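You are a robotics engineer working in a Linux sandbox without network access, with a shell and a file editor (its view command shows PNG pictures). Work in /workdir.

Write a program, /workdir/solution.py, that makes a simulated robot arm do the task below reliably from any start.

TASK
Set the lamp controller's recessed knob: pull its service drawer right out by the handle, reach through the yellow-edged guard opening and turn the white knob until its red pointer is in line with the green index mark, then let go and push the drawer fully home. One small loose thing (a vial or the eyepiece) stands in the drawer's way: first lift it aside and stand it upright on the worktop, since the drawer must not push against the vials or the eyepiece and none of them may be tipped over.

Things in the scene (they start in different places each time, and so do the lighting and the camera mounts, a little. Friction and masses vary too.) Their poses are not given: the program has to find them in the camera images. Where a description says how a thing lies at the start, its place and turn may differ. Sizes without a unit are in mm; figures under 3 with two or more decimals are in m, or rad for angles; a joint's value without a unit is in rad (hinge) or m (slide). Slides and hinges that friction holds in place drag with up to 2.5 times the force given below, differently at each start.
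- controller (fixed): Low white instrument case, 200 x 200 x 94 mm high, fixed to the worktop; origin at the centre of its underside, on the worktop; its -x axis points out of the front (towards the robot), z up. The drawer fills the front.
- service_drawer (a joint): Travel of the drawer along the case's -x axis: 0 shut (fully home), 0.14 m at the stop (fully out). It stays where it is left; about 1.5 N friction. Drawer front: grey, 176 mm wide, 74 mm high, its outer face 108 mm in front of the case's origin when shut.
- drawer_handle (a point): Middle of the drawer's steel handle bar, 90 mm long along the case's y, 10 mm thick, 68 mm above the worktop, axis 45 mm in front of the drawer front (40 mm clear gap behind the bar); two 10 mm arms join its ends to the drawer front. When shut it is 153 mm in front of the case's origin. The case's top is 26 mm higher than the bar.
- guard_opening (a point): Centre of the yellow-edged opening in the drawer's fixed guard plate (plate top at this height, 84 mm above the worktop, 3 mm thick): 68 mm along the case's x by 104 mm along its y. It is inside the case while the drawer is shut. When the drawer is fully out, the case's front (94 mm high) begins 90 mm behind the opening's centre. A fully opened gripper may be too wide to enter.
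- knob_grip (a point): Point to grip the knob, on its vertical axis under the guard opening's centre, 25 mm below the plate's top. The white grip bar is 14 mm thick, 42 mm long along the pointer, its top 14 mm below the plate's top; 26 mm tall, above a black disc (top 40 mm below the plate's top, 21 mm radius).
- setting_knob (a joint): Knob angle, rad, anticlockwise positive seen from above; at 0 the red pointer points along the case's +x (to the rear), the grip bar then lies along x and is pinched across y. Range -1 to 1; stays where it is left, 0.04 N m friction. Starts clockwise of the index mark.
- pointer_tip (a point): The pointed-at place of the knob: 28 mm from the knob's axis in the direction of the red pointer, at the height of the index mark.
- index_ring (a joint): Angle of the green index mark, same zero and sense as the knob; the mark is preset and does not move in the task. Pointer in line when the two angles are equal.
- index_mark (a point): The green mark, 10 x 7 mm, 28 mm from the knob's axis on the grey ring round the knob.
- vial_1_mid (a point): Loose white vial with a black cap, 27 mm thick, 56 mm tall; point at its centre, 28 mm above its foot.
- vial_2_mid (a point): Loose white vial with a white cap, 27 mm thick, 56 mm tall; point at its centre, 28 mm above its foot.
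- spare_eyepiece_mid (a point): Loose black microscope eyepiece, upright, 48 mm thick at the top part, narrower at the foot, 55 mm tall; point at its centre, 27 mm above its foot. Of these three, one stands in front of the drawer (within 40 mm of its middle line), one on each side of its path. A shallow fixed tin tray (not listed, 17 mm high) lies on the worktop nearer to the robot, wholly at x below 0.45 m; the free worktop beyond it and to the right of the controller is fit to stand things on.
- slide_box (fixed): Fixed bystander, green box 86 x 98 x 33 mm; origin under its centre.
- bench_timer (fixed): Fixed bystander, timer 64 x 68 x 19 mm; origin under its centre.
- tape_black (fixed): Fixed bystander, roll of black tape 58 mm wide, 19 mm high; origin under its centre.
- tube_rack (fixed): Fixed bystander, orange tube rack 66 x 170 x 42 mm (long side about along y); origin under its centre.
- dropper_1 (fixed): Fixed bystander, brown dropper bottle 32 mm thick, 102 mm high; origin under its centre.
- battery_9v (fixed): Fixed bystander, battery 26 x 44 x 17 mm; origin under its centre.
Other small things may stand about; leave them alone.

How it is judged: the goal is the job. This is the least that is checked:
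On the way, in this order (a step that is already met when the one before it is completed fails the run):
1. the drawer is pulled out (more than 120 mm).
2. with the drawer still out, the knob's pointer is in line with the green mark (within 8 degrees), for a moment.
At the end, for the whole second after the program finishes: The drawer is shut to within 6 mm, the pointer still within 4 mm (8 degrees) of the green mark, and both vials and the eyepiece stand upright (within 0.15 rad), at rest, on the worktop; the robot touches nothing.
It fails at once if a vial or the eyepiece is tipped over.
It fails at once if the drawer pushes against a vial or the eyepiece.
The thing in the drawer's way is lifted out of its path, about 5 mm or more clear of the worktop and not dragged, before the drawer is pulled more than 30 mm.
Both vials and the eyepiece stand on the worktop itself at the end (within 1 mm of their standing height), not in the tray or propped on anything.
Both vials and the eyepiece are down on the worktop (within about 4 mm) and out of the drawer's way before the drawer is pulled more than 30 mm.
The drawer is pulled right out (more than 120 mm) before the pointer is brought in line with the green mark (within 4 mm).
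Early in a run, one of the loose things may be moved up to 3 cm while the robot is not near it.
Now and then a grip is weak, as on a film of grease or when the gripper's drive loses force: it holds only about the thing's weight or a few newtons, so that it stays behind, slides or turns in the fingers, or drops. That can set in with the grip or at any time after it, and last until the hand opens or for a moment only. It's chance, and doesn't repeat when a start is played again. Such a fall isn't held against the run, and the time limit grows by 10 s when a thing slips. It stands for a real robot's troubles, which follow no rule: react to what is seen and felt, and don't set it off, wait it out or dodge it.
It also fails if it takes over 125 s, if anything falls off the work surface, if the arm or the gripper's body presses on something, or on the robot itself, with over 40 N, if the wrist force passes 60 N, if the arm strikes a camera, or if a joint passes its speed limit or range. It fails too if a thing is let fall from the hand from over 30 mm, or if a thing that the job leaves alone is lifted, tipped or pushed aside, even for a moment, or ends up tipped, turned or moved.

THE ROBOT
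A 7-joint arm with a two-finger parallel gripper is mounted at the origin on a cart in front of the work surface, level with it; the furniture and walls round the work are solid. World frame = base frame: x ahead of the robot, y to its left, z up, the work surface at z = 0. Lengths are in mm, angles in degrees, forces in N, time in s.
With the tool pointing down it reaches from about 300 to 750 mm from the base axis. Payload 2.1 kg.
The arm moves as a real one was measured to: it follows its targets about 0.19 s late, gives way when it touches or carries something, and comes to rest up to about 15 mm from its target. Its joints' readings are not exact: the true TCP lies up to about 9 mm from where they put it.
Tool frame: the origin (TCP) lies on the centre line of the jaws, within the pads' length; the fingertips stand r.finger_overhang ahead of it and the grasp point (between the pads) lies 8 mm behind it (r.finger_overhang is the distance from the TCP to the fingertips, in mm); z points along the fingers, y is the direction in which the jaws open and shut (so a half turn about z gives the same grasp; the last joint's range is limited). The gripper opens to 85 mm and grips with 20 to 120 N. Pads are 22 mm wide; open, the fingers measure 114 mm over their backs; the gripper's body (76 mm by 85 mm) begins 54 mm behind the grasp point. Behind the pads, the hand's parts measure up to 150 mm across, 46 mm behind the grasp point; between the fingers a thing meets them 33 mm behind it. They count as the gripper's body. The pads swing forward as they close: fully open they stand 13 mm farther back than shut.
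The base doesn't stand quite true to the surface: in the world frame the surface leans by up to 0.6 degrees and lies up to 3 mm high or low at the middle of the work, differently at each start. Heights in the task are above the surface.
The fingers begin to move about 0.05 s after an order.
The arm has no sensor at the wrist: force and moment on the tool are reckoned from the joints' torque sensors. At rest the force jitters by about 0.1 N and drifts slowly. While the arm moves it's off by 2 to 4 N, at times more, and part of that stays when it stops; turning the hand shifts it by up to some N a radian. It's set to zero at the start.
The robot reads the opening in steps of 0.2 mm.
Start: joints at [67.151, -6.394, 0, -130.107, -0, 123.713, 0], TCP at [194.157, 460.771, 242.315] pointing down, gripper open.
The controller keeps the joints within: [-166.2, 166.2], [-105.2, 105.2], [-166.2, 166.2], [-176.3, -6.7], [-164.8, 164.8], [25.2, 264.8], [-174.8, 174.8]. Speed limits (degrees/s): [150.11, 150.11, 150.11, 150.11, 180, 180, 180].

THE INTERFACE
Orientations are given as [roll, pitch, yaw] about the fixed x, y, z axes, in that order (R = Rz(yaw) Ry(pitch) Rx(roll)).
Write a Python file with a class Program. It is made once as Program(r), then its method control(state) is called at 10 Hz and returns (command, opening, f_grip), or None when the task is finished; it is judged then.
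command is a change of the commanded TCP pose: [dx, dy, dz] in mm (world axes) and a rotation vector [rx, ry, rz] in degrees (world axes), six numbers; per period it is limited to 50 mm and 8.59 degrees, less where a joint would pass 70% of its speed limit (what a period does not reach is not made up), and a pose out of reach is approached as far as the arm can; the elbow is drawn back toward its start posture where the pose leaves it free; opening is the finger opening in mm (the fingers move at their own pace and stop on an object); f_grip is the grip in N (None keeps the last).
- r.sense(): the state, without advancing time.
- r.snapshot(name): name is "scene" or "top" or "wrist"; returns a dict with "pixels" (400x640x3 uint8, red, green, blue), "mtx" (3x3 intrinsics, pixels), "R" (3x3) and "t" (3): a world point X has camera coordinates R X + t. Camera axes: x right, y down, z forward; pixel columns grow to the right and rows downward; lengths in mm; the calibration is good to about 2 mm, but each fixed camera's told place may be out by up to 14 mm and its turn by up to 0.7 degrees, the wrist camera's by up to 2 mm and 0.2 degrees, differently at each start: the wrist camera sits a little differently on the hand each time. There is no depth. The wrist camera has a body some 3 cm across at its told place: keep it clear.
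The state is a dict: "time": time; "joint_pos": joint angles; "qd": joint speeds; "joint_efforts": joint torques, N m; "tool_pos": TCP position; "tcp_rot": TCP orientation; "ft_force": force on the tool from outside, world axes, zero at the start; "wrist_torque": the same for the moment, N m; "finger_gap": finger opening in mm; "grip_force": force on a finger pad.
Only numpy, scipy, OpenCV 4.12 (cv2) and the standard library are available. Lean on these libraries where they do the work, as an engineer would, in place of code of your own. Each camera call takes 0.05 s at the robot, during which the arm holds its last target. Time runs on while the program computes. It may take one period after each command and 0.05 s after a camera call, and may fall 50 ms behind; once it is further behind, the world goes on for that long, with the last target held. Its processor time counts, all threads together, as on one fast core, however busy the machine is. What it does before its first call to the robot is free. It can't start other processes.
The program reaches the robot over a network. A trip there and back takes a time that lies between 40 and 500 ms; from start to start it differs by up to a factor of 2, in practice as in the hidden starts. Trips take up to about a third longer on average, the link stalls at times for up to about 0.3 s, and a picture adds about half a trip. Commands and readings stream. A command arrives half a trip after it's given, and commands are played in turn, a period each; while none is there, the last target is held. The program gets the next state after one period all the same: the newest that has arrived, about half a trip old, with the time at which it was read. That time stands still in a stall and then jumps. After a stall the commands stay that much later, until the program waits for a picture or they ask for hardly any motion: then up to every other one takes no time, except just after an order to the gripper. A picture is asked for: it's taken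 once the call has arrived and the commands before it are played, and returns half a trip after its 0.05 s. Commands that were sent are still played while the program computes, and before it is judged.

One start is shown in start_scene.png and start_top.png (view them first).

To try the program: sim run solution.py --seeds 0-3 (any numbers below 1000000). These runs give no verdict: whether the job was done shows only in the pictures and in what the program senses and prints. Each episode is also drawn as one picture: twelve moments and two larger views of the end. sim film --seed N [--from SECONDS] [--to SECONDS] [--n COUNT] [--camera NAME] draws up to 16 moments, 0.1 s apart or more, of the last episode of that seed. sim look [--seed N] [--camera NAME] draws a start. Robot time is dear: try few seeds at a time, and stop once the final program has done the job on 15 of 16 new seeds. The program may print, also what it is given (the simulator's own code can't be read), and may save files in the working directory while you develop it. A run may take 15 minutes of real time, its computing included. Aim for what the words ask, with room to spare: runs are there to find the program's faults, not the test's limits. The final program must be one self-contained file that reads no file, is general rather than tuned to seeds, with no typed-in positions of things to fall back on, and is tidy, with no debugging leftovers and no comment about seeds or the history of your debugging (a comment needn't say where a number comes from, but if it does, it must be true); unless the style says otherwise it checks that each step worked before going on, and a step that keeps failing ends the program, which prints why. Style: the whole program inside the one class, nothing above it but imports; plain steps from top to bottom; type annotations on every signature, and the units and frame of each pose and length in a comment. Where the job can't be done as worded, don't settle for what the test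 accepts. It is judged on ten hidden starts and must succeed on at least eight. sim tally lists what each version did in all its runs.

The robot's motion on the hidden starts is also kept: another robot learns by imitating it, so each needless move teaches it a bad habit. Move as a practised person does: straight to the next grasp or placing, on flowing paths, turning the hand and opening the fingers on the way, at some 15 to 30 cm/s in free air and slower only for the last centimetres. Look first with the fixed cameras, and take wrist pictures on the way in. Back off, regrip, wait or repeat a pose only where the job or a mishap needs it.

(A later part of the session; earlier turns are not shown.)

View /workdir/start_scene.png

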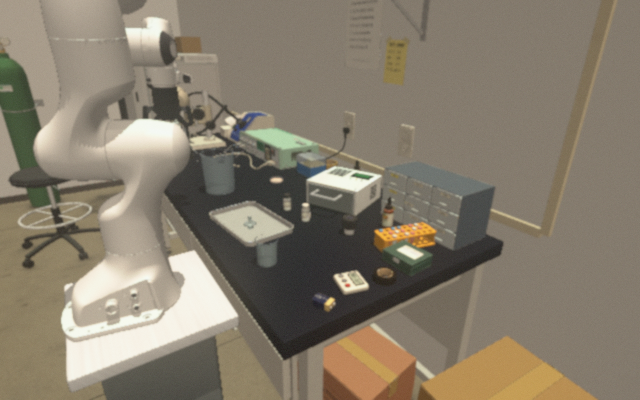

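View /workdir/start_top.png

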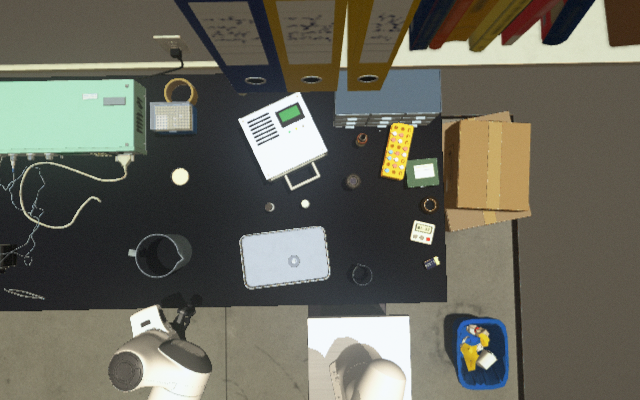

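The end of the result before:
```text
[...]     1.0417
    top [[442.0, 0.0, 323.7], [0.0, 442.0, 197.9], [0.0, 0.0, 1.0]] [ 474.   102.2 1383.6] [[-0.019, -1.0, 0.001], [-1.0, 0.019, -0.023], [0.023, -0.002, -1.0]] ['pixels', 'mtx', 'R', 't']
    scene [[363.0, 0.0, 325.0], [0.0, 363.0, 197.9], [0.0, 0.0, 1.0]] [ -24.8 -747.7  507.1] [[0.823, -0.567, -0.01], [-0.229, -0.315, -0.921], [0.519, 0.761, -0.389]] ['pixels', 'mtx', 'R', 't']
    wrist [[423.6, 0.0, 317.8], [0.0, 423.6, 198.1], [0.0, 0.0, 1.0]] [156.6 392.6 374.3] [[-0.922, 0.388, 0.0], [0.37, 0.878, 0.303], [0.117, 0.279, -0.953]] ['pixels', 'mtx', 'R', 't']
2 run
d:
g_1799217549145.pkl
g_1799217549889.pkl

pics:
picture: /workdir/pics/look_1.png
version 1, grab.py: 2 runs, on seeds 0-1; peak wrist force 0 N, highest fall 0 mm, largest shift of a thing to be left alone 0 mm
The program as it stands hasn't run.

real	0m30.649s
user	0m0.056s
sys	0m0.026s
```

```bash
cd /workdir; for s in 3 4 5 6 7 8 9 10; do sim look --seed $s --camera top; done; python3 -c "
import cv2
for i in range(1,10): print(cv2.imread(f'pics/look_{i}.png').shape)"
```

View /workdir/pics/look_1.png

```text
picture: /workdir/pics/look_2.png
picture: /workdir/pics/look_3.png
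picture: /workdir/pics/look_4.png
picture: /workdir/pics/look_5.png
picture: /workdir/pics/look_6.png
picture: /workdir/pics/look_7.png
picture: /workdir/pics/look_8.png
picture: /workdir/pics/look_9.png
(400, 640, 3)
(400, 640, 3)
(400, 640, 3)
(400, 640, 3)
(400, 640, 3)
(400, 640, 3)
(400, 640, 3)
(400, 640, 3)
(400, 640, 3)
```

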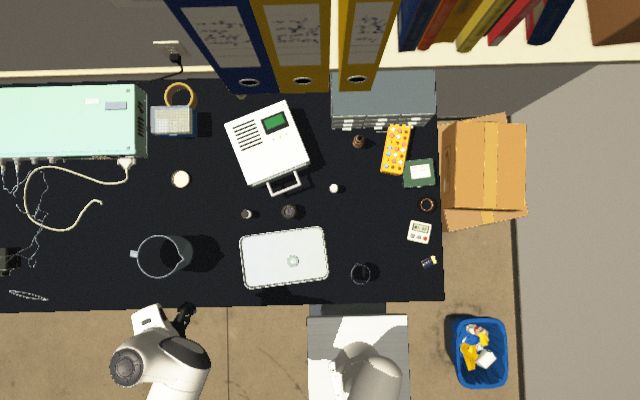

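```bash
cd /workdir; python3 -c "
import cv2,numpy as np
ims=[cv2.resize(cv2.imread(f'pics/look_{i}.png')[70:300,190:420],None,fx=2.4,fy=2.4,interpolation=cv2.INTER_CUBIC) for i in range(1,10)]
cv2.imwrite('d/m.png',np.vstack([np.hstack(ims[i:i+3]) for i in (0,3,6)]))
import pickle,glob
o=[]
for f in sorted(glob.glob('d/g_*')):
    d=pickle.load(open(f,'rb'))
    o.append(np.hstack([cv2.resize(d['scene']['pixels'][130:330,180:500,::-1],None,fx=3,fy=3,interpolation=cv2.INTER_CUBIC),cv2.resize(d['wrist']['pixels'][...,::-1],None,fx=1.5,fy=1.5)]))
cv2.imwrite('d/m2.png',np.vstack(o))
"
```

View /workdir/d/m.png

View /workdir/d/m2.png

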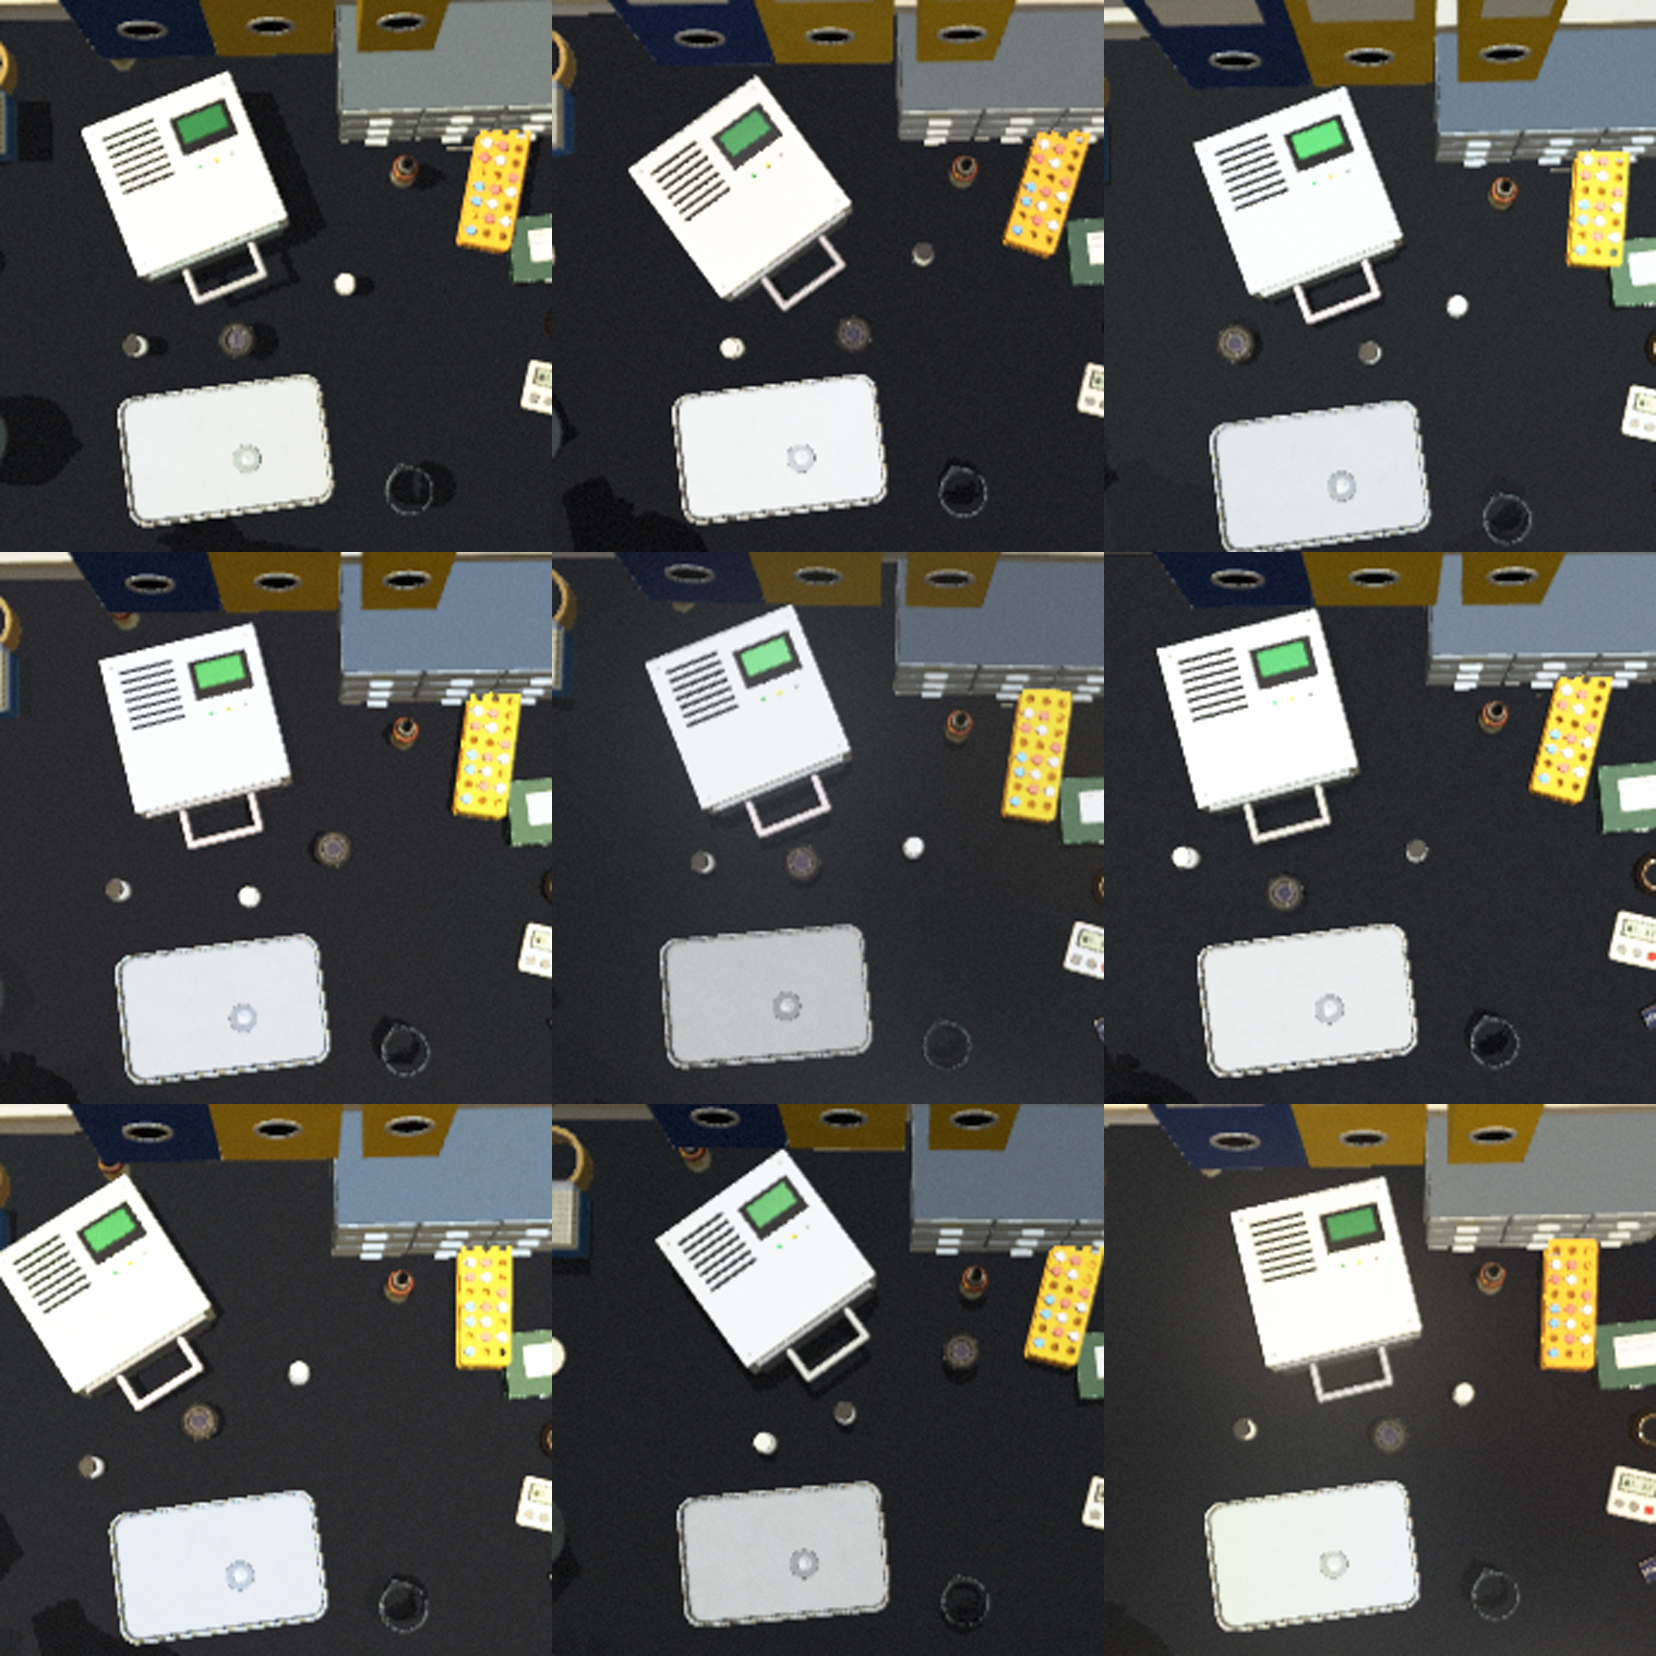

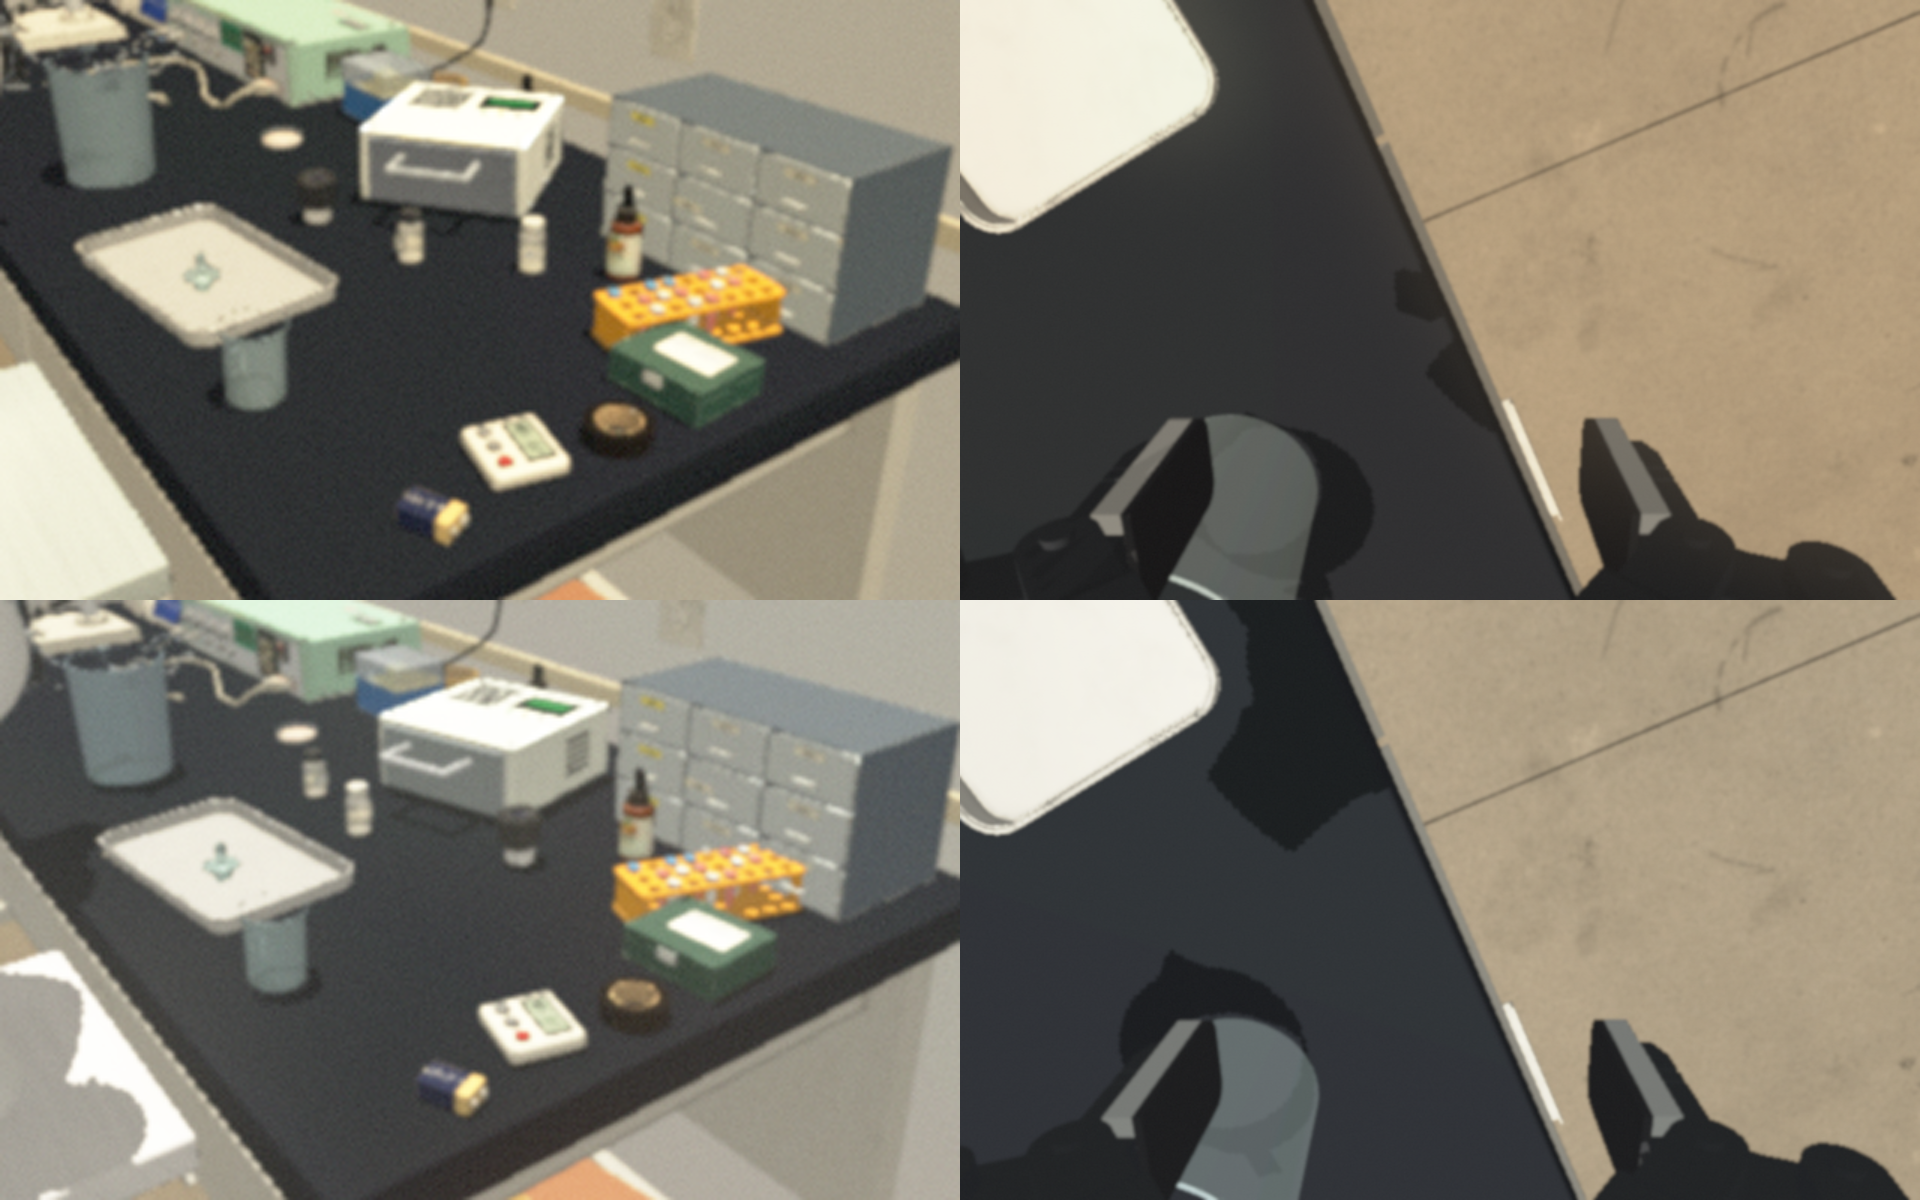

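```bash
cd /workdir; cat > ex1.py <<'E'
import numpy as np, pickle, time, cv2
from scipy.spatial.transform import Rotation as Rot
def rect(c,z,x0=250,x1=900,y0=-350,y1=550,s=2.):
    K,R,t=[np.array(c[k]) for k in('mtx','R','t')]
    H=K@np.c_[R[:,0]*s,R[:,1]*s,R@[x0,y0,z]+t]
    return cv2.warpPerspective(c['pixels'],H,(int((x1-x0)/s),int((y1-y0)/s)),flags=cv2.WARP_INVERSE_MAP|cv2.INTER_LINEAR)
def case(c):
    im=rect(c,94); m=(im.min(2)>150).astype(np.uint8)
    m=cv2.morphologyEx(m,cv2.MORPH_CLOSE,np.ones((5,5)))
    cs,_=cv2.findContours(m,cv2.RETR_EXTERNAL,1); m[:]=0; cv2.drawContours(m,cs,-1,1,-1)
    cs,_=cv2.findContours(m,cv2.RETR_EXTERNAL,1)
    m=cv2.morphologyEx(m,cv2.MORPH_OPEN,cv2.getStructuringElement(2,(31,31)))
    cs,_=cv2.findContours(m,cv2.RETR_EXTERNAL,1)
    r=min((cv2.minAreaRect(k) for k in cs),key=lambda r:abs(r[1][0]-100)+abs(r[1][1]-100))
    print(r)
    return np.array([250+2*r[0][0],-350+2*r[0][1]]),(r[2]+40)%90-40
class Program:
    def __init__(s,r):
        s.r=r; s.log=[]; s.pics=[]; s.g=s.run(); s.op=85.; s.f=40
        s.p=np.array([194.157, 460.771, 242.315]); s.yaw=67.151
    def snap(s,n):
        c=s.r.snapshot(n); c['name']=n; c['st']=s.r.sense(); c['i']=len(s.log); s.pics.append(c); return c
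    def go(s,p,yaw,T,hold=0):
        p0,y0=s.p.copy(),s.yaw; n=int(T*10)
        for i in range(1,n+1):
            u=i/n; u=u*u*(3-2*u); q=p0+(np.array(p)-p0)*u; y=y0+(yaw-y0)*u
            d=np.r_[q-s.p,0,0,y-s.yaw]; s.p,s.yaw=q,y; yield d
        for i in range(hold): yield np.zeros(6)
    def run(s):
        o,th=case(s.snap('top')); print(o,th)
        def W(x,y,z):
            c,sn=np.cos(np.radians(th)),np.sin(np.radians(th)); return np.array([o[0]+c*x-sn*y,o[1]+sn*x+c*y,z])
        yield from s.go(W(-220,0,200),th,2.2); s.snap('wrist')
        yield from s.go(s.p,th,0,12); s.snap('wrist')
        yield from s.go(W(-220,0,120),th,1,12); s.snap('wrist')
        for d in ([3,0,0],[3,0,0],[0,3,0],[0,3,0],[0,0,-3],[0,0,-3],[-6,-6,6]):
            yield from s.go(s.p+d,th,.2,9)
        s.op=36
        yield from s.go(W(-153,0,150),th-90,1.8,12); s.snap('wrist')
        yield from s.go(W(-153,0,105),th-90,.8,12); s.snap('wrist');s.snap('scene')
        s.op=0
        yield from s.go(s.p,th-90,0,10); s.snap('wrist')
    def control(s,st):
        s.st=st
        try: d=next(s.g)
        except StopIteration:
            pickle.dump((s.log,s.pics),open('d/e_%d.pkl'%(time.time()*1000),'wb')); return None
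        s.log.append(dict(st,cmd=np.r_[s.p,s.yaw],op=s.op)); return d,s.op,s.f
E
time sim run ex1.py --seeds 2-3
cat > pl.py <<'E'
import pickle,glob,sys,numpy as np,cv2
np.set_printoptions(precision=1,suppress=True,linewidth=200)
fs=sorted(glob.glob('d/e_*'))[-2:]
for k,f in enumerate(fs):
    log,pics=pickle.load(open(f,'rb'))
    if k==0:
      for i,l in enumerate(log): print(i,'%.2f'%l['time'],l['cmd'],l['tool_pos']-l['cmd'][:3],np.r_[l['tcp_rot'][0]%360-180,l['tcp_rot'][1],l['tcp_rot'][2]-l['cmd'][3]],l['ft_force'],l['finger_gap'])
    ims=[p['pixels'][...,::-1] for p in pics[1:]]
    while len(ims)%3: ims.append(ims[0]*0)
    cv2.imwrite(f'd/w{k}.png',np.vstack([np.hstack(ims[i:i+3]) for i in range(0,len(ims),3)]))
E
python3 pl.py
```

```text
seed 2: ran (24.12 s, 0.06 s of it while the program computed)
  peaks (forces smoothed over 0.04 s; joint_speed as a share of its limit): {'wrist_N': 0.74, 'joint_speed': 0.41}
  printed:
    ((214.81785583496094, 302.6918029785156), (130.7291259765625, 101.24214935302734), 20.323135375976562)
    [679.63571167 255.38360596] 20.323135375976562
seed 3: ran (25.68 s)
  peaks (forces smoothed over 0.04 s; joint_speed as a share of its limit): {'wrist_N': 0.92, 'joint_speed': 0.41}
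  printed:
    ((200.58331298828125, 293.4293518066406), (129.58218383789062, 100.59577941894531), 35.65532684326172)
    [651.16662598 236.85870361] 35.65532684326172
seed 2 drawn, picture: /workdir/pics/film_4_2.png
seed 3 drawn, picture: /workdir/pics/film_4_3.png
2 run
0 0.00 [195.8 459.1 242.1  66.9] [-1.8  1.4 -0.9] [-0.   0.1  0.3] [0. 0. 0.] 85.491
1 0.44 [200.7 454.2 241.3  66.1] [-6.6  6.3 -0.2] [-0.   0.1  1.1] [ 0.1 -0.1 -0.1] 85.491
2 0.53 [208.3 446.5 240.2  64.8] [-14.3  14.    1. ] [-0.   0.1  2.4] [ 0.1 -0.1 -0. ] 85.491
3 0.63 [218.5 436.2 238.6  63.1] [-24.4  24.3   2.5] [-0.   0.1  4.1] [ 0.2 -0.  -0.1] 85.077
4 0.74 [230.9 423.7 236.8  61. ] [-36.8  36.8   4.4] [0.  0.1 6.2] [ 0.1 -0.  -0.1] 85.077
5 0.83 [245.1 409.3 234.6  58.6] [-50.4  50.6   6.2] [0.  0.2 8.5] [-0.9 -0.3  0.2] 85.077
6 0.93 [261.  393.3 232.2  55.9] [-63.   63.9   7.3] [ 0.   0.3 10.6] [-1.2 -0.5 -0.4] 85.077
7 1.04 [278.1 376.1 229.6  53.1] [-72.3  74.9   7.2] [ 0.1  0.7 12.4] [-0.6 -0.5  0.6] 85.077
8 1.13 [296.1 357.9 226.9  50.1] [-80.7  84.8   7.2] [ 0.2  1.  14. ] [-0.6 -1.2  0.6] 85.077
9 1.21 [314.8 339.  224.   46.9] [-89.9  95.2   8.1] [ 0.3  1.3 15.6] [-0.8  1.2  0. ] 85.077
10 1.29 [333.7 319.9 221.2  43.7] [-97.3 103.5   9.1] [ 0.4  1.4 17. ] [-0.3 -0.2 -0.3] 85.077
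11 1.44 [352.7 300.7 218.3  40.6] [-93.4 100.5   9.2] [ 0.5  1.5 16.5] [-0.4  0.1 -0.4] 85.077
12 1.54 [371.4 281.9 215.5  37.4] [-96.1 102.9  10.1] [ 0.5  1.5 17. ] [-0.7 -0.8 -0.1] 85.077
13 1.65 [389.4 263.7 212.7  34.4] [-96.4 102.7  10.6] [ 0.5  1.4 17.1] [-0.9 -0.2  0.2] 85.077
14 1.71 [406.5 246.4 210.1  31.5] [-103.3  109.3   11.8] [ 0.5  1.4 18.2] [-1.   0.3 -0.9] 85.077
15 1.83 [422.4 230.4 207.7  28.9] [-96.1 101.2  10.9] [ 0.5  1.3 17. ] [-0.2 -0.7 -1. ] 85.077
16 1.93 [436.6 216.  205.6  26.5] [-93.3  97.2  10.9] [ 0.5  1.2 16.5] [-0.3 -0.1 -0.5] 85.077
17 2.03 [449.  203.5 203.7  24.4] [-86.5  87.7  11.2] [ 0.6  1.1 15.1] [ 0.  -0.3 -0.6] 85.077
18 2.10 [459.2 193.3 202.1  22.7] [-85.4  84.9  12.2] [ 0.7  0.9 14.7] [-0.8 -0.5 -0.2] 85.077
19 2.24 [466.8 185.5 201.   21.4] [-71.4  65.8  10.3] [ 0.8  0.7 11.7] [-1.6  0.3  0.4] 85.077
20 2.33 [471.7 180.7 200.3  20.6] [-63.4  54.5   8.2] [ 0.8  0.6 10. ] [-0.3 -1.1 -0.1] 85.077
21 2.44 [473.3 179.  200.   20.3] [-50.4  39.2   5.6] [0.6 0.5 7.7] [-1.2 -1.  -1.5] 85.077
22 2.55 [473.3 179.  200.   20.3] [-36.6  24.5   3.3] [0.3 0.5 5.4] [-1.4 -0.6 -0.4] 85.077
23 3.05 [473.3 179.  200.   20.3] [-5.3 -6.  -2.6] [-0.5  0.7  0.8] [-0.8 -1.5 -0.6] 85.077
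24 3.12 [473.3 179.  200.   20.3] [-5.  -5.8 -2.6] [-0.5  0.7  0.8] [-0.7 -1.4 -0.5] 85.077
25 3.25 [473.3 179.  200.   20.3] [-4.9 -5.5 -2.5] [-0.5  0.7  0.8] [-0.5 -1.6 -0.2] 85.077
26 3.31 [473.3 179.  200.   20.3] [-4.9 -5.4 -2.4] [-0.5  0.7  0.8] [-0.5 -1.8  0. ] 85.077
27 3.42 [473.3 179.  200.   20.3] [-5.1 -4.8 -2.4] [-0.5  0.7  0.8] [ 0.3 -1.8 -0.1] 85.077
28 3.52 [473.3 179.  200.   20.3] [-5.2 -4.5 -2.3] [-0.5  0.7  0.9] [ 0.2 -2.1  0.1] 85.077
29 3.64 [473.3 179.  200.   20.3] [-5.2 -4.4 -2.3] [-0.5  0.7  0.8] [ 0.2 -2.   0.4] 85.077
30 3.73 [473.3 179.  200.   20.3] [-5.2 -4.5 -2.2] [-0.5  0.7  0.8] [ 0.1 -2.   0.3] 85.077
31 3.83 [473.3 179.  200.   20.3] [-5.2 -4.6 -2.2] [-0.5  0.7  0.8] [-0.1 -1.8  0.5] 85.077
32 3.94 [473.3 179.  200.   20.3] [-5.1 -4.6 -2.1] [-0.5  0.6  0.8] [-0.  -1.7  0.7] 85.077
33 4.04 [473.3 179.  200.   20.3] [-5.1 -4.6 -2.1] [-0.5  0.6  0.8] [ 0.1 -1.9  0.7] 85.077
34 4.14 [473.3 179.  197.8  20.3] [-5.1 -4.6  0.2] [-0.5  0.6  0.8] [ 0.1 -2.   0.8] 85.077
35 4.67 [473.3 179.  191.7  20.3] [-5.  -4.7  6.4] [-0.6  0.6  0.7] [ 0.5 -1.5  1.4] 85.077
36 4.73 [473.3 179.  182.7  20.3] [-5.  -4.7 15.4] [-0.6  0.6  0.7] [ 0.7 -1.5  1.4] 85.077
37 4.73 [473.3 179.  171.8  20.3] [-5.  -4.7 26.3] [-0.6  0.6  0.7] [ 0.7 -1.5  1.4] 85.077
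38 4.97 [473.3 179.  160.   20.3] [-5.1 -4.6 37.9] [-0.6  0.6  0.7] [ 0.5 -1.5  1.4] 85.077
39 5.08 [473.3 179.  148.2  20.3] [-5.2 -4.6 49. ] [-0.6  0.7  0.7] [ 0.5 -1.1  1. ] 85.077
40 5.16 [473.3 179.  137.3  20.3] [-4.9 -4.5 59.1] [-0.6  0.7  0.6] [ 0.3 -1.5  1.4] 85.077
41 5.25 [473.3 179.  128.3  20.3] [-4.  -4.1 65.8] [-0.6  0.6  0.6] [-0.8 -1.4  1.2] 85.077
42 5.33 [473.3 179.  122.2  20.3] [-2.8 -3.6 67.6] [-0.6  0.6  0.5] [-0.9 -1.2  1.3] 85.077
43 5.47 [473.3 179.  120.   20.3] [-1.8 -3.1 57.5] [-0.6  0.6  0.4] [-0.7 -2.   0.7] 85.077
44 5.58 [473.3 179.  120.   20.3] [-1.8 -3.  44.2] [-0.7  0.6  0.3] [-1.  -0.5  0.8] 85.077
45 5.67 [473.3 179.  120.   20.3] [-2.  -2.9 31.4] [-0.7  0.7  0.1] [-0.2 -1.6  0.8] 85.077
46 5.78 [473.3 179.  120.   20.3] [-2.1 -2.9 19.4] [-0.8  0.8  0. ] [-0.5 -1.4  1.2] 85.077
47 5.87 [473.3 179.  120.   20.3] [-2.2 -3.  10.2] [-0.8  0.9 -0.1] [-0.7 -1.8  0.5] 85.077
48 5.96 [473.3 179.  120.   20.3] [-2.1 -3.   3.3] [-0.8  0.9 -0.1] [-0.8 -0.6  0.1] 85.077
49 6.07 [473.3 179.  120.   20.3] [-1.9 -3.  -1.3] [-0.9  1.  -0.1] [-0.7 -0.7 -0.1] 85.077
50 6.17 [473.3 179.  120.   20.3] [-1.7 -3.  -2.3] [-0.9  1.  -0.2] [-0.3 -0.6  0.2] 85.077
51 6.22 [473.3 179.  120.   20.3] [-1.6 -2.9 -2.3] [-0.8  1.  -0.2] [-0.1 -0.6  0.5] 85.077
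52 6.33 [473.3 179.  120.   20.3] [-1.5 -2.9 -2.3] [-0.8  0.9 -0.2] [ 0.2 -1.2  0.3] 85.077
53 6.47 [473.3 179.  120.   20.3] [-1.5 -2.8 -2.3] [-0.8  0.9 -0.2] [-0.2 -1.1  0.3] 85.077
54 6.58 [473.3 179.  120.   20.3] [-1.5 -2.7 -2.4] [-0.8  0.9 -0.2] [-0.3 -1.3  0.1] 85.077
55 6.67 [473.3 179.  120.   20.3] [-1.5 -2.6 -2.4] [-0.7  0.9 -0.2] [-0.3 -1.1  0.2] 85.077
56 6.76 [474.8 179.  120.   20.3] [-3.  -2.6 -2.4] [-0.7  0.9 -0.2] [-0.1 -1.2  0. ] 85.077
57 7.37 [476.3 179.  120.   20.3] [-4.6 -2.4 -2.5] [-0.6  0.9 -0.2] [-0.6 -0.9  0.4] 85.077
58 7.45 [476.3 179.  120.   20.3] [-4.6 -2.4 -2.5] [-0.6  0.9 -0.2] [-0.6 -0.9  0.4] 85.077
59 7.51 [476.3 179.  120.   20.3] [-4.6 -2.4 -2.5] [-0.6  0.9 -0.2] [-0.6 -0.9  0.4] 85.077
60 7.66 [476.3 179.  120.   20.3] [-4.6 -2.4 -2.5] [-0.6  0.9 -0.2] [-0.6 -1.   0.2] 85.077
61 7.74 [476.3 179.  120.   20.3] [-4.4 -2.5 -2.5] [-0.6  0.9 -0.2] [-0.5 -1.   0.1] 85.077
62 7.84 [476.3 179.  120.   20.3] [-4.2 -2.8 -2.4] [-0.6  0.9 -0.3] [-0.8 -0.8 -0.1] 85.077
63 7.97 [476.3 179.  120.   20.3] [-4.1 -3.  -2.4] [-0.6  0.9 -0.3] [-0.7 -1.1  0. ] 85.077
64 8.05 [476.3 179.  120.   20.3] [-4.  -3.  -2.4] [-0.5  0.9 -0.3] [-0.6 -1.   0.1] 85.077
65 8.17 [476.3 179.  120.   20.3] [-4.1 -2.9 -2.5] [-0.5  0.9 -0.3] [-0.7 -1.1  0.1] 85.077
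66 8.27 [476.3 179.  120.   20.3] [-4.1 -2.8 -2.5] [-0.5  0.9 -0.3] [-1.  -1.   0.1] 85.077
67 8.37 [477.8 179.  120.   20.3] [-5.6 -2.8 -2.5] [-0.5  0.9 -0.3] [-0.9 -1.   0.1] 85.077
68 8.47 [479.3 179.  120.   20.3] [-7.1 -2.7 -2.5] [-0.5  0.9 -0.3] [-0.5 -1.1  0. ] 85.077
69 8.57 [479.3 179.  120.   20.3] [-7.2 -2.7 -2.5] [-0.5  0.9 -0.3] [-0.6 -1.2 -0. ] 85.077
70 8.67 [479.3 179.  120.   20.3] [-7.2 -2.7 -2.5] [-0.5  0.9 -0.3] [-0.6 -1.3  0.1] 85.077
71 8.77 [479.3 179.  120.   20.3] [-7.1 -2.7 -2.5] [-0.4  0.9 -0.3] [-0.7 -1.4 -0.2] 85.077
72 8.82 [479.3 179.  120.   20.3] [-7.  -2.8 -2.5] [-0.4  0.9 -0.3] [-0.4 -1.6 -0.2] 85.077
73 8.96 [479.3 179.  120.   20.3] [-6.2 -3.  -2. ] [-0.4  0.8 -0.4] [-0.1 -1.  -0.7] 85.077
74 9.03 [479.3 179.  120.   20.3] [-5.9 -3.1 -1.7] [-0.4  0.7 -0.4] [-0.5 -1.1 -0.5] 85.077
75 9.17 [479.3 179.  120.   20.3] [-5.7 -3.1 -1.6] [-0.4  0.7 -0.4] [-0.5 -1.2 -0.3] 85.077
76 9.27 [479.3 179.  120.   20.3] [-5.7 -3.  -1.6] [-0.4  0.7 -0.4] [-0.4 -1.2 -0.4] 85.077
77 9.36 [479.3 179.  120.   20.3] [-5.7 -2.9 -1.6] [-0.4  0.7 -0.4] [-0.4 -1.2 -0.3] 85.077
78 9.43 [479.3 180.5 120.   20.3] [-5.7 -4.4 -1.6] [-0.4  0.7 -0.4] [-0.6 -1.2 -0.3] 85.077
79 9.52 [479.3 182.  120.   20.3] [-5.7 -5.9 -1.6] [-0.4  0.7 -0.4] [-0.7 -1.4 -0.2] 85.077
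80 9.62 [479.3 182.  120.   20.3] [-5.8 -5.8 -1.6] [-0.4  0.7 -0.4] [-0.7 -1.3 -0.1] 85.077
81 9.77 [479.3 182.  120.   20.3] [-5.8 -5.8 -1.6] [-0.3  0.7 -0.4] [-0.7 -1.3 -0.1] 85.077
82 9.81 [479.3 182.  120.   20.3] [-5.8 -5.8 -1.6] [-0.3  0.7 -0.4] [-0.8 -1.3 -0.1] 85.077
83 9.97 [479.3 182.  120.   20.3] [-5.8 -5.1 -1.5] [-0.3  0.7 -0.4] [-0.8 -1.9 -0.5] 85.077
84 10.07 [479.3 182.  120.   20.3] [-5.9 -4.  -1.3] [-0.3  0.7 -0.2] [-0.6 -1.5 -0.5] 85.077
85 10.17 [479.3 182.  120.   20.3] [-6.  -3.1 -1.1] [-0.3  0.7 -0.2] [-0.3 -1.8 -1. ] 85.077
86 10.20 [479.3 182.  120.   20.3] [-6.  -3.  -1.1] [-0.3  0.6 -0.1] [-0.3 -1.8 -0.9] 85.077
87 10.37 [479.3 182.  120.   20.3] [-6.  -2.8 -1. ] [-0.3  0.6 -0.1] [-0.4 -2.1 -1.1] 85.077
88 10.47 [479.3 182.  120.   20.3] [-6. -3. -1.] [-0.3  0.6 -0.1] [-0.5 -2.1 -1.2] 85.077
89 10.56 [479.3 183.5 120.   20.3] [-5.9 -4.5 -1. ] [-0.3  0.6 -0.2] [-0.6 -2.1 -1. ] 85.077
90 10.66 [479.3 185.  120.   20.3] [-5.9 -6.1 -1.1] [-0.3  0.6 -0.2] [-0.5 -2.  -1.1] 85.077
91 10.74 [479.3 185.  120.   20.3] [-5.9 -6.  -1.1] [-0.3  0.6 -0.2] [-0.5 -2.  -1.1] 85.077
92 10.80 [479.3 185.  120.   20.3] [-6.  -6.  -1.1] [-0.3  0.6 -0.2] [-0.4 -2.1 -1. ] 85.077
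93 10.95 [479.3 185.  120.   20.3] [-6.  -6.  -1.1] [-0.2  0.6 -0.2] [-0.4 -2.4 -1.2] 85.077
94 11.06 [479.3 185.  120.   20.3] [-6.  -5.5 -1. ] [-0.2  0.6 -0.1] [-0.3 -2.5 -1.1] 85.077
95 11.16 [479.3 185.  120.   20.3] [-6.  -4.4 -0.9] [-0.2  0.6  0. ] [-0.1 -1.6 -0.4] 85.077
96 11.24 [479.3 185.  120.   20.3] [-6.  -3.6 -0.9] [-0.2  0.6  0.1] [-0.7 -1.7  0.1] 85.077
97 11.33 [479.3 185.  120.   20.3] [-6.  -3.1 -0.9] [-0.2  0.6  0.1] [-0.6 -2.   0.3] 85.077
98 11.47 [479.3 185.  120.   20.3] [-5.9 -3.  -1. ] [-0.2  0.6  0.1] [-0.8 -2.1  0.4] 85.077
99 11.57 [479.3 185.  120.   20.3] [-5.9 -3.1 -1. ] [-0.2  0.6  0.1] [-0.9 -2.1  0.1] 85.077
100 11.65 [479.3 185.  118.5  20.3] [-5.9 -3.2  0.5] [-0.2  0.6  0.1] [-0.8 -2.   0.2] 85.077
101 11.76 [479.3 185.  117.   20.3] [-5.8 -3.2  2. ] [-0.2  0.6  0.1] [-0.6 -2.   0.2] 85.077
102 11.87 [479.3 185.  117.   20.3] [-5.8 -3.2  2. ] [-0.2  0.6  0.1] [-0.5 -2.   0.3] 85.077
103 11.89 [479.3 185.  117.   20.3] [-5.9 -3.2  2. ] [-0.2  0.6  0.1] [-0.6 -2.1  0.2] 85.077
104 12.07 [479.3 185.  117.   20.3] [-5.9 -3.1  1.9] [-0.2  0.6  0.1] [-0.4 -2.1  0.3] 85.077
105 12.15 [479.3 185.  117.   20.3] [-6.  -3.2  1.7] [-0.2  0.6  0.1] [-0.5 -1.6  0.2] 85.077
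106 12.22 [479.3 185.  117.   20.3] [-6.1 -3.2  1.2] [-0.2  0.7  0.1] [-0.3 -1.9  0.3] 85.077
107 12.33 [479.3 185.  117.   20.3] [-6.2 -3.3 -0. ] [-0.2  0.7  0.1] [ 0.1 -1.8  0.3] 85.077
108 12.46 [479.3 185.  117.   20.3] [-6.3 -3.3 -0.9] [-0.2  0.8  0.1] [-0.1 -1.7  0.5] 85.077
109 12.54 [479.3 185.  117.   20.3] [-6.3 -3.3 -1.1] [-0.2  0.8  0.1] [-0.1 -1.7  0.3] 85.077
110 12.63 [479.3 185.  117.   20.3] [-6.3 -3.3 -1.1] [-0.2  0.8  0.1] [-0.2 -1.9  0.4] 85.077
111 12.77 [479.3 185.  115.5  20.3] [-6.2 -3.3  0.4] [-0.2  0.8  0.1] [-0.2 -1.9  0.4] 85.077
112 12.87 [479.3 185.  114.   20.3] [-6.2 -3.2  2. ] [-0.2  0.8  0.1] [-0.3 -1.9  0.6] 85.077
113 12.97 [479.3 185.  114.   20.3] [-6.2 -3.2  2. ] [-0.2  0.8  0.1] [-0.3 -1.9  0.5] 85.077
114 13.07 [479.3 185.  114.   20.3] [-6.2 -3.2  2. ] [-0.2  0.8  0.1] [-0.2 -1.9  0.4] 85.077
115 13.16 [479.3 185.  114.   20.3] [-6.2 -3.2  2. ] [-0.2  0.8  0.1] [-0.4 -2.   0.5] 85.077
116 13.26 [479.3 185.  114.   20.3] [-6.1 -3.2  1.7] [-0.2  0.7  0.1] [-0.7 -1.8  0.8] 85.077
117 13.36 [479.3 185.  114.   20.3] [-5.9 -3.1  0.9] [-0.2  0.7  0.1] [-0.3 -1.8  0.6] 85.077
118 13.46 [479.3 185.  114.   20.3] [-5.9 -3.1 -0.1] [-0.2  0.8  0.1] [-1.  -2.1  0.6] 85.077
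119 13.57 [479.3 185.  114.   20.3] [-5.9 -3.1 -0.8] [-0.2  0.8  0.1] [-1.2 -1.6  0.5] 85.077
120 13.67 [479.3 185.  114.   20.3] [-6.  -3.1 -1. ] [-0.2  0.8  0.1] [-0.6 -1.4  0.4] 85.077
121 13.75 [479.3 185.  114.   20.3] [-5.9 -3.1 -1. ] [-0.2  0.8  0.1] [-0.7 -1.4  0.4] 85.077
122 13.87 [476.3 182.  117.   20.3] [-2.9 -0.1 -4. ] [-0.2  0.8  0.1] [-0.5 -1.4  0.3] 85.077
123 13.95 [473.3 179.  120.   20.3] [ 0.1  2.9 -7. ] [-0.2  0.8  0.1] [-0.5 -1.5  0.3] 85.077
124 14.05 [473.3 179.  120.   20.3] [ 0.1  2.9 -7. ] [-0.2  0.8  0.1] [-0.5 -1.4  0.3] 85.077
125 14.13 [473.3 179.  120.   20.3] [ 0.1  2.9 -7. ] [-0.2  0.8  0.1] [-0.5 -1.4  0.2] 85.077
126 14.25 [473.3 179.  120.   20.3] [ 0.1  2.9 -7. ] [-0.2  0.8  0.1] [-0.4 -1.4  0.3] 85.077
127 14.37 [473.3 179.  120.   20.3] [ 0.3  2.4 -7. ] [-0.2  0.8  0.1] [-0.5 -1.3  0.3] 85.077
128 14.46 [473.3 179.  120.   20.3] [ 0.6  1.4 -7. ] [-0.2  0.8 -0.1] [-0.4 -0.9 -0.2] 85.077
129 14.57 [473.3 179.  120.   20.3] [ 1.   0.3 -7. ] [-0.2  0.8 -0.2] [-0.5 -0.5  0.3] 85.077
130 14.67 [473.3 179.  120.   20.3] [ 1.2 -0.1 -7. ] [-0.2  0.8 -0.2] [-0.1 -0.2  0.3] 85.077
131 14.69 [473.3 179.  120.   20.3] [ 1.2 -0.1 -7. ] [-0.2  0.8 -0.2] [-0.2 -0.4  0.1] 85.077
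132 14.86 [473.3 179.  120.   20.3] [ 1.2 -0.1 -7. ] [-0.2  0.8 -0.2] [-0.3 -0.2  0. ] 85.077
133 14.96 [473.9 179.2 120.3  19.5] [ 0.6 -0.3 -7.3] [-0.2  0.8  0.6] [-0.2 -0.3  0. ] 85.077
134 15.04 [475.5 179.8 121.   17.2] [-1.  -0.9 -8.1] [-0.2  0.8  2.8] [-0.3 -0.2  0.1] 85.077
135 15.13 [478.  180.7 122.2  13.7] [-3.5 -1.8 -9.3] [-0.2  0.8  6.4] [-0.5 -0.2  0.1] 85.077
136 15.26 [481.3 181.9 123.8   9. ] [ -6.8  -2.9 -10.8] [-0.2  0.8 11.1] [-0.4 -0.2  0.1] 85.077
137 15.37 [485.2 183.4 125.7   3.3] [-10.7  -4.4 -12.7] [-0.2  0.8 16.7] [-0.3 -0.1  0.1] 76.17599999999999
138 15.43 [489.6 185.  127.8  -3. ] [-15.1  -6.1 -14.8] [-0.2  0.8 23.1] [-0.1 -0.   0.3] 68.103
139 15.52 [494.4 186.8 130.1  -9.9] [-19.8  -8.2 -17.1] [-0.2  0.8 29.3] [-0.9  0.4  0.8] 54.855
140 15.59 [499.5 188.7 132.5 -17.2] [-24.7 -10.2 -19.4] [-0.2  0.8 35.3] [-1.4 -0.3  0.2] 43.46999999999999
141 15.71 [504.7 190.6 135.  -24.7] [-28.4 -11.5 -20.6] [-0.2  0.6 39.2] [-1.4 -1.8 -0.2] 36.018
142 15.87 [510.  192.5 137.5 -32.1] [-28.5 -11.5 -19. ] [-0.1 -0.1 39.5] [-1.1 -0.6  0. ] 36.018
143 15.97 [515.  194.4 139.9 -39.4] [-29.3 -11.8 -17.9] [ 0.  -0.5 41. ] [-1.1 -1.6  0.4] 36.018
144 16.07 [519.9 196.2 142.2 -46.3] [-30.1 -12.2 -16.5] [ 0.2 -0.8 41.6] [-2.  -0.9 -1. ] 36.018
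145 16.09 [524.3 197.9 144.3 -52.7] [-33.5 -13.5 -17.7] [ 0.2 -0.8 46.2] [-1.8 -0.5 -0.1] 36.018
146 16.26 [528.2 199.3 146.2 -58.3] [-29.5 -13.5 -14.2] [ 0.4 -0.9 40. ] [-2.4 -1.5 -1. ] 36.018
147 16.35 [531.5 200.5 147.8 -63. ] [-28.  -13.6 -13.5] [ 0.5 -0.9 38. ] [-1.5 -1.2 -0.3] 36.018
148 16.41 [534.  201.4 149.  -66.6] [-27.5 -13.7 -13.4] [ 0.5 -0.9 37.3] [-2.1 -1.  -0.7] 36.018
149 16.56 [535.6 202.  149.7 -68.9] [-21.5 -11.7 -11. ] [ 0.6 -0.8 29. ] [-2.8 -0.2  0.3] 36.018
150 16.63 [536.2 202.2 150.  -69.7] [-18.6 -10.5  -9.9] [ 0.6 -0.8 24.7] [-2.2 -1.4 -0.4] 36.018
151 16.73 [536.2 202.2 150.  -69.7] [-14.5  -8.9  -8.2] [ 0.6 -0.7 19. ] [-2.6 -1.5 -0.8] 36.018
152 16.79 [536.2 202.2 150.  -69.7] [-11.8  -7.9  -7. ] [ 0.7 -0.7 15.2] [-2.2 -1.3 -0.9] 36.018
153 16.93 [536.2 202.2 150.  -69.7] [-7.1 -6.1 -5.1] [ 0.7 -0.6  8.8] [-3.  -1.1  0.7] 36.018
154 17.05 [536.2 202.2 150.  -69.7] [-3.9 -4.9 -3.9] [ 0.7 -0.6  4.5] [-2.5 -0.8 -0.6] 36.018
155 17.16 [536.2 202.2 150.  -69.7] [-2.2 -4.2 -3.4] [ 0.7 -0.6  2.4] [-3.  -0.4 -0.7] 36.018
156 17.27 [536.2 202.2 150.  -69.7] [-1.5 -4.  -3.4] [ 0.7 -0.6  1.5] [-2.6 -0.6 -0.9] 36.018
157 17.33 [536.2 202.2 150.  -69.7] [-1.3 -3.9 -3.5] [ 0.7 -0.6  1.2] [-2.9 -0.3 -0.5] 36.018
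158 17.46 [536.2 202.2 150.  -69.7] [-1.3 -3.9 -3.6] [ 0.7 -0.6  1. ] [-2.6 -0.3 -1.1] 36.018
159 17.57 [536.2 202.2 150.  -69.7] [-1.3 -3.9 -3.7] [ 0.7 -0.6  0.9] [-2.6 -0.5 -1.1] 36.018
160 17.66 [536.2 202.2 150.  -69.7] [-1.3 -3.9 -3.7] [ 0.7 -0.6  0.8] [-2.5 -0.6 -1. ] 36.018
161 17.73 [536.2 202.2 150.  -69.7] [-1.3 -3.9 -3.6] [ 0.7 -0.6  0.8] [-2.5 -0.5 -1. ] 36.018
162 17.87 [536.2 202.2 150.  -69.7] [-1.3 -3.9 -3.6] [ 0.7 -0.6  0.8] [-2.5 -0.5 -0.9] 36.018
163 17.97 [536.2 202.2 148.1 -69.7] [-1.3 -3.9 -1.7] [ 0.7 -0.6  0.8] [-2.5 -0.5 -1. ] 36.018
164 18.49 [536.2 202.2 143.  -69.7] [-1.6 -3.2  3.4] [ 0.7 -0.5  0.7] [-2.6 -0.1 -0.3] 36.018
165 18.60 [536.2 202.2 135.8 -69.7] [-1.6 -3.1 10.6] [ 0.7 -0.5  0.7] [-2.6 -0.  -0.5] 36.018
166 18.68 [536.2 202.2 127.5 -69.7] [-1.6 -3.1 18.8] [ 0.7 -0.5  0.7] [-2.6 -0.1 -0.4] 36.018
167 18.77 [536.2 202.2 119.2 -69.7] [-1.6 -3.1 27.1] [ 0.7 -0.5  0.7] [-2.6  0.  -0.4] 36.018
168 18.88 [536.2 202.2 112.  -69.7] [-1.9 -3.2 33.4] [ 0.6 -0.5  0.7] [-2.4  0.3  0. ] 36.018
169 18.97 [536.2 202.2 106.9 -69.7] [-2.6 -3.4 36.4] [ 0.4 -0.5  0.7] [-2.4  0.8  0.4] 36.018
170 18.97 [536.2 202.2 105.  -69.7] [-2.6 -3.4 38.4] [ 0.4 -0.5  0.7] [-2.4  0.8  0.4] 36.018
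171 19.19 [536.2 202.2 105.  -69.7] [-5.6 -4.7 25.1] [-0.7 -0.5  0.8] [-1.4  0.2  0.4] 36.018
172 19.28 [536.2 202.2 105.  -69.7] [-5.6 -4.8 18.1] [-0.9 -0.6  0.8] [-1.5 -0.3  0.7] 36.018
173 19.40 [536.2 202.2 105.  -69.7] [-5.6 -4.9 11.5] [-1.1 -0.6  0.8] [-1.9 -1.   0.1] 36.018
174 19.49 [536.2 202.2 105.  -69.7] [-5.2 -4.8  7.6] [-1.1 -0.6  0.8] [-1.3 -0.1 -0.2] 36.018
175 19.59 [536.2 202.2 105.  -69.7] [-4.7 -4.6  3.5] [-1.1 -0.6  0.8] [-3.4 -0.2  0.8] 36.018
176 19.63 [536.2 202.2 105.  -69.7] [-4.6 -4.5  1.9] [-1.1 -0.6  0.8] [-3.  -0.1  0.7] 36.018
177 19.77 [536.2 202.2 105.  -69.7] [-4.6 -4.5 -1.6] [-1.1 -0.6  0.8] [-1.3 -0.6  0.1] 36.018
178 19.85 [536.2 202.2 105.  -69.7] [-4.6 -4.5 -2.2] [-1.1 -0.6  0.8] [-1.7 -0.5  0.2] 36.018
179 20.00 [536.2 202.2 105.  -69.7] [-4.5 -4.3 -2.2] [-1.1 -0.5  0.7] [-1.4 -0.2 -0.2] 36.018
180 20.08 [536.2 202.2 105.  -69.7] [-4.5 -4.3 -2.2] [-1.1 -0.5  0.7] [-1.7 -0.4 -0.3] 36.018
181 20.18 [536.2 202.2 105.  -69.7] [-4.5 -4.2 -2.2] [-1.1 -0.5  0.7] [-2.  -0.3 -0.3] 36.018
182 20.28 [536.2 202.2 105.  -69.7] [-4.5 -4.1 -2.2] [-1.1 -0.5  0.7] [-1.9 -0.4 -0.4] 36.018
183 20.36 [536.2 202.2 105.  -69.7] [-4.6 -4.1 -2.2] [-1.1 -0.5  0.7] [-2.  -0.5 -0.5] 36.018
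184 21.38 [536.2 202.2 105.  -69.7] [-4.7 -3.8 -2.2] [-1.1 -0.4  0.6] [-1.8 -0.4 -0.6] 36.018
185 21.49 [536.2 202.2 105.  -69.7] [-4.7 -3.8 -2.2] [-1.1 -0.4  0.6] [-1.8 -0.4 -0.6] 36.018
186 21.59 [536.2 202.2 105.  -69.7] [-4.7 -3.8 -2.2] [-1.1 -0.4  0.6] [-1.8 -0.4 -0.7] 31.257
187 21.66 [536.2 202.2 105.  -69.7] [-4.7 -3.7 -2.2] [-1.1 -0.4  0.6] [-1.7 -0.5 -0.6] 21.528
188 21.77 [536.2 202.2 105.  -69.7] [-4.7 -3.7 -2.2] [-1.1 -0.3  0.6] [-1.8 -0.5 -0.5] 3.933
189 21.86 [536.2 202.2 105.  -69.7] [-4.7 -3.7 -2.2] [-1.1 -0.3  0.6] [-1.7 -0.7 -0.5] 0.0
190 21.98 [536.2 202.2 105.  -69.7] [-4.7 -3.6 -2.2] [-1.1 -0.3  0.6] [-1.6 -0.9 -0.6] 0.0
191 22.10 [536.2 202.2 105.  -69.7] [-4.7 -3.6 -2.2] [-1.1 -0.3  0.6] [-1.6 -0.9 -0.6] 0.0
192 22.16 [536.2 202.2 105.  -69.7] [-4.8 -3.6 -2.2] [-1.1 -0.3  0.6] [-1.7 -0.9 -0.5] 0.0

real	2m17.843s
user	0m0.104s
sys	0m0.065s
```

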